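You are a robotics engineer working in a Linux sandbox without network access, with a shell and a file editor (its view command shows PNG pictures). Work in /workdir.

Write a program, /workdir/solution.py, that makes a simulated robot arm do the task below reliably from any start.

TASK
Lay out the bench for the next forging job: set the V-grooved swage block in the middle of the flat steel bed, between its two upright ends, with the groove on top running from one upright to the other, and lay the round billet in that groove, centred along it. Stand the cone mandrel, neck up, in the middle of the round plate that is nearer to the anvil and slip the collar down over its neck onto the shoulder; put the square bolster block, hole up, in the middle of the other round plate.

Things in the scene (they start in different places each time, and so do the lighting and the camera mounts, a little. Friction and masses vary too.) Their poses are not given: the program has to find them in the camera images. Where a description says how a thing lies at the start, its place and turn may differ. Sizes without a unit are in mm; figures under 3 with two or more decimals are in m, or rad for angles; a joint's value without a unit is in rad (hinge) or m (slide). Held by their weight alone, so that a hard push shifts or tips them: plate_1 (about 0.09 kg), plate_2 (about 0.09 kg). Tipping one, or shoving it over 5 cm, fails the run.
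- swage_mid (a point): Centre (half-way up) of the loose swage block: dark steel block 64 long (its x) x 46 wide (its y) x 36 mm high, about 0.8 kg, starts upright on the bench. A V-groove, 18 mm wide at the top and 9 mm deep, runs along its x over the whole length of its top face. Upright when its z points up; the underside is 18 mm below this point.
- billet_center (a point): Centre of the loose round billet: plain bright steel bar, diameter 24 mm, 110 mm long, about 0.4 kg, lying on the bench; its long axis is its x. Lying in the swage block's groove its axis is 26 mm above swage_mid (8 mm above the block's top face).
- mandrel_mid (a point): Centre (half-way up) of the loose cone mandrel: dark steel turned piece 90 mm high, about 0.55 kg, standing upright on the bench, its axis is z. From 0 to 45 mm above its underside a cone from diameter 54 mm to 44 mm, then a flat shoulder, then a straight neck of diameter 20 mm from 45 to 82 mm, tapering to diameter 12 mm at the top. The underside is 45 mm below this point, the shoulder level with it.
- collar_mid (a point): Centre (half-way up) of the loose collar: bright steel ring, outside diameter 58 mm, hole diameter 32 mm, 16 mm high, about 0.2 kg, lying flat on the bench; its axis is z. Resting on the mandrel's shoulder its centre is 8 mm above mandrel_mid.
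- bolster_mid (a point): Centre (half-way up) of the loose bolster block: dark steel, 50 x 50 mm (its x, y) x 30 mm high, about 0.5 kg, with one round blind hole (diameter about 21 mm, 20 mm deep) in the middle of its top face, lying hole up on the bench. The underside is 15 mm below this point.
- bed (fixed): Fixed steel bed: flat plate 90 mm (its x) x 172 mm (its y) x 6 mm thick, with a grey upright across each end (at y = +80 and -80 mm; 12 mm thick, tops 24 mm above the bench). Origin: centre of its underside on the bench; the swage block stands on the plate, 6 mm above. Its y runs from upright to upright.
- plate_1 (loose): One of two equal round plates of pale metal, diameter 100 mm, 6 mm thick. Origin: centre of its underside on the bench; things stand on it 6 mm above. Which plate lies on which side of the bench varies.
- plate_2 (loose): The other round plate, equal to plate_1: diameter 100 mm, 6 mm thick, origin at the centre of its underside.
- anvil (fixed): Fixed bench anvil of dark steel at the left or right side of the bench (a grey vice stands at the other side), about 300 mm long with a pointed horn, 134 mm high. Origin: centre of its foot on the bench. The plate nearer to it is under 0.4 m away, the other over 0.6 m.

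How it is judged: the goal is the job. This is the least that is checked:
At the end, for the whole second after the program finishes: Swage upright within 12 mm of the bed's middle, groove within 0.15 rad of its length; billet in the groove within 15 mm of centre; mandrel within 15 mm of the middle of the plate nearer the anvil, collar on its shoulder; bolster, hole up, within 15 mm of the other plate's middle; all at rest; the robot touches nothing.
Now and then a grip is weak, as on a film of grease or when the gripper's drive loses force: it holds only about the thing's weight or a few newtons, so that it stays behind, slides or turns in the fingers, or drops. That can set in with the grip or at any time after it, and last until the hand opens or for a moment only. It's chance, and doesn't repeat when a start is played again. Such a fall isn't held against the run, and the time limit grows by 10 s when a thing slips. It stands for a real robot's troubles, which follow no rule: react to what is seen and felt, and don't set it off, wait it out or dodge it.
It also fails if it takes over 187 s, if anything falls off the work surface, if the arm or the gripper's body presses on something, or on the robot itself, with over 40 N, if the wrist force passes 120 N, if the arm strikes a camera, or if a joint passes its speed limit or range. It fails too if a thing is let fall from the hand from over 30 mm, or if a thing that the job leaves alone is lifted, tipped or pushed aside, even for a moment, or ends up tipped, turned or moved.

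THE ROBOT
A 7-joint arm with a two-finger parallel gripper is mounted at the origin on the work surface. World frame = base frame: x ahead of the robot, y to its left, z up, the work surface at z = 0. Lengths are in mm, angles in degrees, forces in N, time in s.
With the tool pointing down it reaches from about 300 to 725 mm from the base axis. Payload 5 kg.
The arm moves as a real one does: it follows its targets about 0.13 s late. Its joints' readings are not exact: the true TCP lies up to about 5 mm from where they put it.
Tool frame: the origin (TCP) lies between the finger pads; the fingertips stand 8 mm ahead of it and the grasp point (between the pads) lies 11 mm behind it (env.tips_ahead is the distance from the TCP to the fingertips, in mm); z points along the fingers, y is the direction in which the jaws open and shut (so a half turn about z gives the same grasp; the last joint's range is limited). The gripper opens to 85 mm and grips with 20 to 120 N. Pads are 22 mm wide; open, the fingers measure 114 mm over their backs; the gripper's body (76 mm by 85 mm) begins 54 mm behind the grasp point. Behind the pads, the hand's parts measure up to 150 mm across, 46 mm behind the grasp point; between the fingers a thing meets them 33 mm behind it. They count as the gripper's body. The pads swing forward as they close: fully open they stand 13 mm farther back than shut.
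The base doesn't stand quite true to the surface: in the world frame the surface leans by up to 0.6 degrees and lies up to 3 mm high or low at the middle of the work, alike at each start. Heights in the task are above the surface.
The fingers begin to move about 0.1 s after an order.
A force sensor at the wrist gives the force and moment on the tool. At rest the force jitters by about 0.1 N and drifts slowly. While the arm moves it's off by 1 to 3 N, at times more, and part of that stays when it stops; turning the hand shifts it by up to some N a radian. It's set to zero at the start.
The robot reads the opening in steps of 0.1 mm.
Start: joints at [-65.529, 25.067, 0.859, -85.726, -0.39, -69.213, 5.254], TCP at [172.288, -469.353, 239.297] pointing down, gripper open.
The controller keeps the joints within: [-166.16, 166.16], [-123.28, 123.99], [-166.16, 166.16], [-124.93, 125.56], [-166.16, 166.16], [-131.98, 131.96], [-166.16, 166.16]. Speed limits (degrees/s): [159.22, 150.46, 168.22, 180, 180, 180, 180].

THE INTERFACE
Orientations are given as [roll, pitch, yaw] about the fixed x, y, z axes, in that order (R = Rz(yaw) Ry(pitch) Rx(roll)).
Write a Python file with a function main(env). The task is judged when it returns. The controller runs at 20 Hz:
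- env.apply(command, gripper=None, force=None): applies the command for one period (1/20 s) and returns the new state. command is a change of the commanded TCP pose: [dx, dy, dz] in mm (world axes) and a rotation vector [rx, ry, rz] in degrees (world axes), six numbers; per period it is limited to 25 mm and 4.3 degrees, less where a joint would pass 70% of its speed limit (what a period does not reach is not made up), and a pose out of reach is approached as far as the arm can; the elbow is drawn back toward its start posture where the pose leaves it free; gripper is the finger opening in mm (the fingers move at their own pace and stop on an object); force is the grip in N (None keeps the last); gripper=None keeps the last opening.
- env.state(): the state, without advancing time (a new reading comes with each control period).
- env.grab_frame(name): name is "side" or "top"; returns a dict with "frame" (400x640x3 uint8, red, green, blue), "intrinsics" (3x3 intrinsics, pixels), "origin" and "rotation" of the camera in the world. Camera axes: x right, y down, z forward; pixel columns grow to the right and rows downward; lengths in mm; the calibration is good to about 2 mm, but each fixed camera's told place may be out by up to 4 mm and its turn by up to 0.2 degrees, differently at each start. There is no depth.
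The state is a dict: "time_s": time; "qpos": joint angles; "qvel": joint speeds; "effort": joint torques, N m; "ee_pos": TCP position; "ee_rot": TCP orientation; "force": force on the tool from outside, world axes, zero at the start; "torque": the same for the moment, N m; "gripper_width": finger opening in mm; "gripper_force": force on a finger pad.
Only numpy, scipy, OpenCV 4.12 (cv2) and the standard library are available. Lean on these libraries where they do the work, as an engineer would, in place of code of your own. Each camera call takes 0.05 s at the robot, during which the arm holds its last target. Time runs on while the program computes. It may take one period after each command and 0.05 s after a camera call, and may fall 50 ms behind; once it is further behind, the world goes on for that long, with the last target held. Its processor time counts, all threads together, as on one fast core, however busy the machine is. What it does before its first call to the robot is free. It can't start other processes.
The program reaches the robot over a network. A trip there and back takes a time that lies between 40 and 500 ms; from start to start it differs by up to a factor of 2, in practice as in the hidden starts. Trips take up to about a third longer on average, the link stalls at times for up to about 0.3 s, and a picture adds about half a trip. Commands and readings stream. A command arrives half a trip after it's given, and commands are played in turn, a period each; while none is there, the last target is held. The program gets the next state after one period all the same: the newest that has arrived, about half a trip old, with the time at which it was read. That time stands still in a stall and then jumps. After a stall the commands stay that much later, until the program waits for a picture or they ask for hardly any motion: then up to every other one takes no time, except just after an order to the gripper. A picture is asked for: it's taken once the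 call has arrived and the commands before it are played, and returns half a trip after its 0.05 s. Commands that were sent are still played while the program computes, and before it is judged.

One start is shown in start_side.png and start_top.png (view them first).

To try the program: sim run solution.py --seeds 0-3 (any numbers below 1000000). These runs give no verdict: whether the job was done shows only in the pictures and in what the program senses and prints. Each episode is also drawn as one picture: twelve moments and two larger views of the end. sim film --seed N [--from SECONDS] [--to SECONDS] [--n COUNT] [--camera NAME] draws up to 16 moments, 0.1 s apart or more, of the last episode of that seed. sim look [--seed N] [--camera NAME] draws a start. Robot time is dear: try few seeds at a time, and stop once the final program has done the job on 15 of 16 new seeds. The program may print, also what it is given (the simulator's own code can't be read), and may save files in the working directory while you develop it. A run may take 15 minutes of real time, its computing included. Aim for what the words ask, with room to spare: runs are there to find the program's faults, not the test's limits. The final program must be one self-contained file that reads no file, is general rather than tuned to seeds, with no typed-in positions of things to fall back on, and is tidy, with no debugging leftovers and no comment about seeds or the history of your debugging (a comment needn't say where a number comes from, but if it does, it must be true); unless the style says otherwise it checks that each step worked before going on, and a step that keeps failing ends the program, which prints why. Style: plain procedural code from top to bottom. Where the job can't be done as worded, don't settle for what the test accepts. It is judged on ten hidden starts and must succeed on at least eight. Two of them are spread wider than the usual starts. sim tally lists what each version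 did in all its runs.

View /workdir/start_side.png

View /workdir/start_top.png

```bash
cd /workdir; ls -la; sim --help; sim run --help; sim look --help; sim film --help; python3 -V; nproc
```

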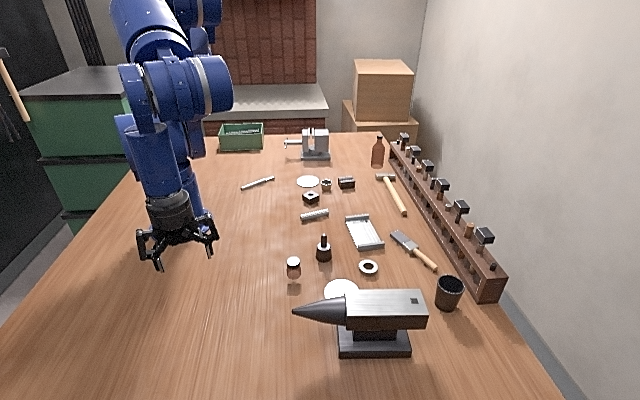

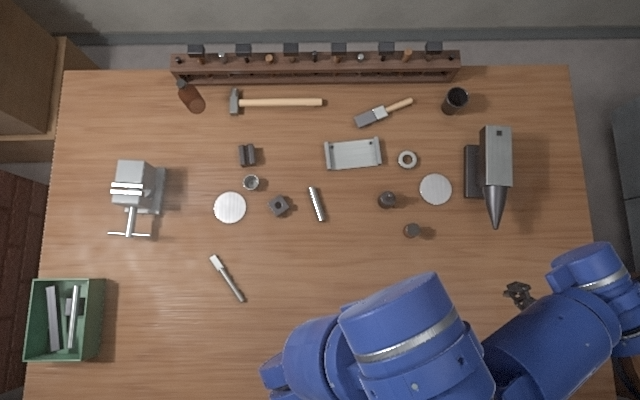

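```text
total 740
drwxr-xr-x  3 agent agent   4096 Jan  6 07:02 .
drwxr-xr-x 23 root  root    4096 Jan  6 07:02 ..
drwxr-xr-x  2 agent agent   4096 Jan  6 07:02 pics
-rw-r--r--  1 agent agent 408369 Jan  1  1970 start_side.png
-rw-r--r--  1 agent agent 335108 Jan  1  1970 start_top.png
usage: sim [-h] {run,look,film,tally} ...

positional arguments:
  {run,look,film,tally}

options:
  -h, --help            show this help message and exit
usage: sim run [-h] [--seeds SEEDS] [--film] program

positional arguments:
  program

options:
  -h, --help     show this help message and exit
  --seeds SEEDS
  --film
usage: sim look [-h] [--seed SEED] [--camera CAMERA]

options:
  -h, --help       show this help message and exit
  --seed SEED
  --camera CAMERA
usage: sim film [-h] [--seed SEED] [--from START] [--to STOP] [--n N]
                [--camera CAMERA]

options:
  -h, --help       show this help message and exit
  --seed SEED
  --from START
  --to STOP
  --n N
  --camera CAMERA
Python 3.13.15
4
```

```bash
cd /workdir; mkdir -p data; cat > cap.py <<'E'
import numpy as np, pickle, time, hashlib
def main(env):
    s=env.state()
    fr={n:env.grab_frame(n) for n in ("top","side")}
    fr2={n:env.grab_frame(n) for n in ("top","side")}
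    key="%d"%(time.time()*10)
    pickle.dump((s,fr,fr2),open("/workdir/data/c_%s.pkl"%key,"wb"))
    print(key,s,env.tips_ahead,[a for a in dir(env) if not a.startswith('_')])
    for n in fr: print(n,{k:np.round(v,4).tolist() for k,v in fr[n].items() if k!='frame'})
    print(env.state()['time_s'])
E
time sim run cap.py --seeds 0-1; sim look --seed 2; ls data pics
```

```text
seed 0: ran (2.54 s)
  peaks (forces smoothed over 0.04 s; joint_speed as a share of its limit): {'wrist_N': 0.03, 'joint_speed': 0.0}
  printed:
    17992189820 {'time_s': 0.0, 'qpos': array([-65.52988704,  25.10366107,   0.86511742, -85.76056353,
            -0.3849102 , -69.21425788,   5.25487215]), 'qvel': array([-0.04750066, -0.02687191, -0.06220783,  0.00592729,  0.02779387,
            0.06359582,  0.00256587]), 'effort': array([ 2.55111670e-01, -5.30351588e+01, -3.47774240e+00,  1.87644784e+01,
           -1.07891528e+00, -4.65240280e-02,  5.44534118e-03]), 'ee_pos': array([ 172.20803432, -469.01544696,  238.77473505]), 'ee_rot': array([-1.79999569e+02,  7.58804380e-02, -6.98377388e+01]), 'force': array([0., 0., 0.]), 'torque': array([-0.00178847, -0.00115685, -0.00269015]), 'gripper_force': 0.0, 'gripper_width': 85.40999999999998} 8.0 ['Unreachable', 'apply', 'grab_frame', 'state', 'tips_ahead']
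    top {'intrinsics': [[392.1227, 0.0, 316.0761], [0.0, 392.1227, 196.109], [0.0, 0.0, 1.0]], 'origin': [276.2177, -0.348, 1177.1681], 'rotation': [-168.6352, -0.6168, -90.3367]}
    side {'intrinsics': [[330.576, 0.0, 323.4295], [0.0, 330.576, 200.2776], [0.0, 0.0, 1.0]], 'origin': [384.2498, -992.2317, 728.902], 'rotation': [-124.1767, -0.676, -6.5459]}
    1.1583
seed 1: ran (2.33 s)
  peaks (forces smoothed over 0.04 s; joint_speed as a share of its limit): {'wrist_N': 0.03, 'joint_speed': 0.0}
  printed:
    17992189815 {'time_s': 0.0, 'qpos': array([-65.52934067,  25.1041618 ,   0.86435545, -85.76110738,
            -0.38475586, -69.21281269,   5.25379221]), 'qvel': array([-0.04013853, -0.00817473,  0.03384548,  0.0494813 ,  0.03411357,
            0.02538061,  0.01698963]), 'effort': array([ 2.55909375e-01, -5.30292231e+01, -3.47488890e+00,  1.87715442e+01,
           -1.07362785e+00, -4.42443099e-02,  5.35240435e-03]), 'ee_pos': array([ 172.2082281 , -469.01777135,  238.76797467]), 'ee_rot': array([-1.79999701e+02,  7.54711311e-02, -6.98368544e+01]), 'force': array([0., 0., 0.]), 'torque': array([ 0.00265466, -0.00607375,  0.00179698]), 'gripper_force': 0.0, 'gripper_width': 85.40999999999998} 8.0 ['Unreachable', 'apply', 'grab_frame', 'state', 'tips_ahead']
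    top {'intrinsics': [[392.1227, 0.0, 316.0761], [0.0, 392.1227, 196.109], [0.0, 0.0, 1.0]], 'origin': [261.146, 9.6714, 1199.7008], 'rotation': [-168.1691, -0.0471, -92.3793]}
    side {'intrinsics': [[330.576, 0.0, 323.4295], [0.0, 330.576, 200.2776], [0.0, 0.0, 1.0]], 'origin': [383.7362, -977.5688, 742.9486], 'rotation': [-124.8728, 1.1221, -7.6531]}
    0.9583
2 run
picture: /workdir/pics/look_1.png
data:
c_17992189815.pkl
c_17992189820.pkl

pics:
look_1.png

real	0m8.845s
user	0m0.033s
sys	0m0.011s
```

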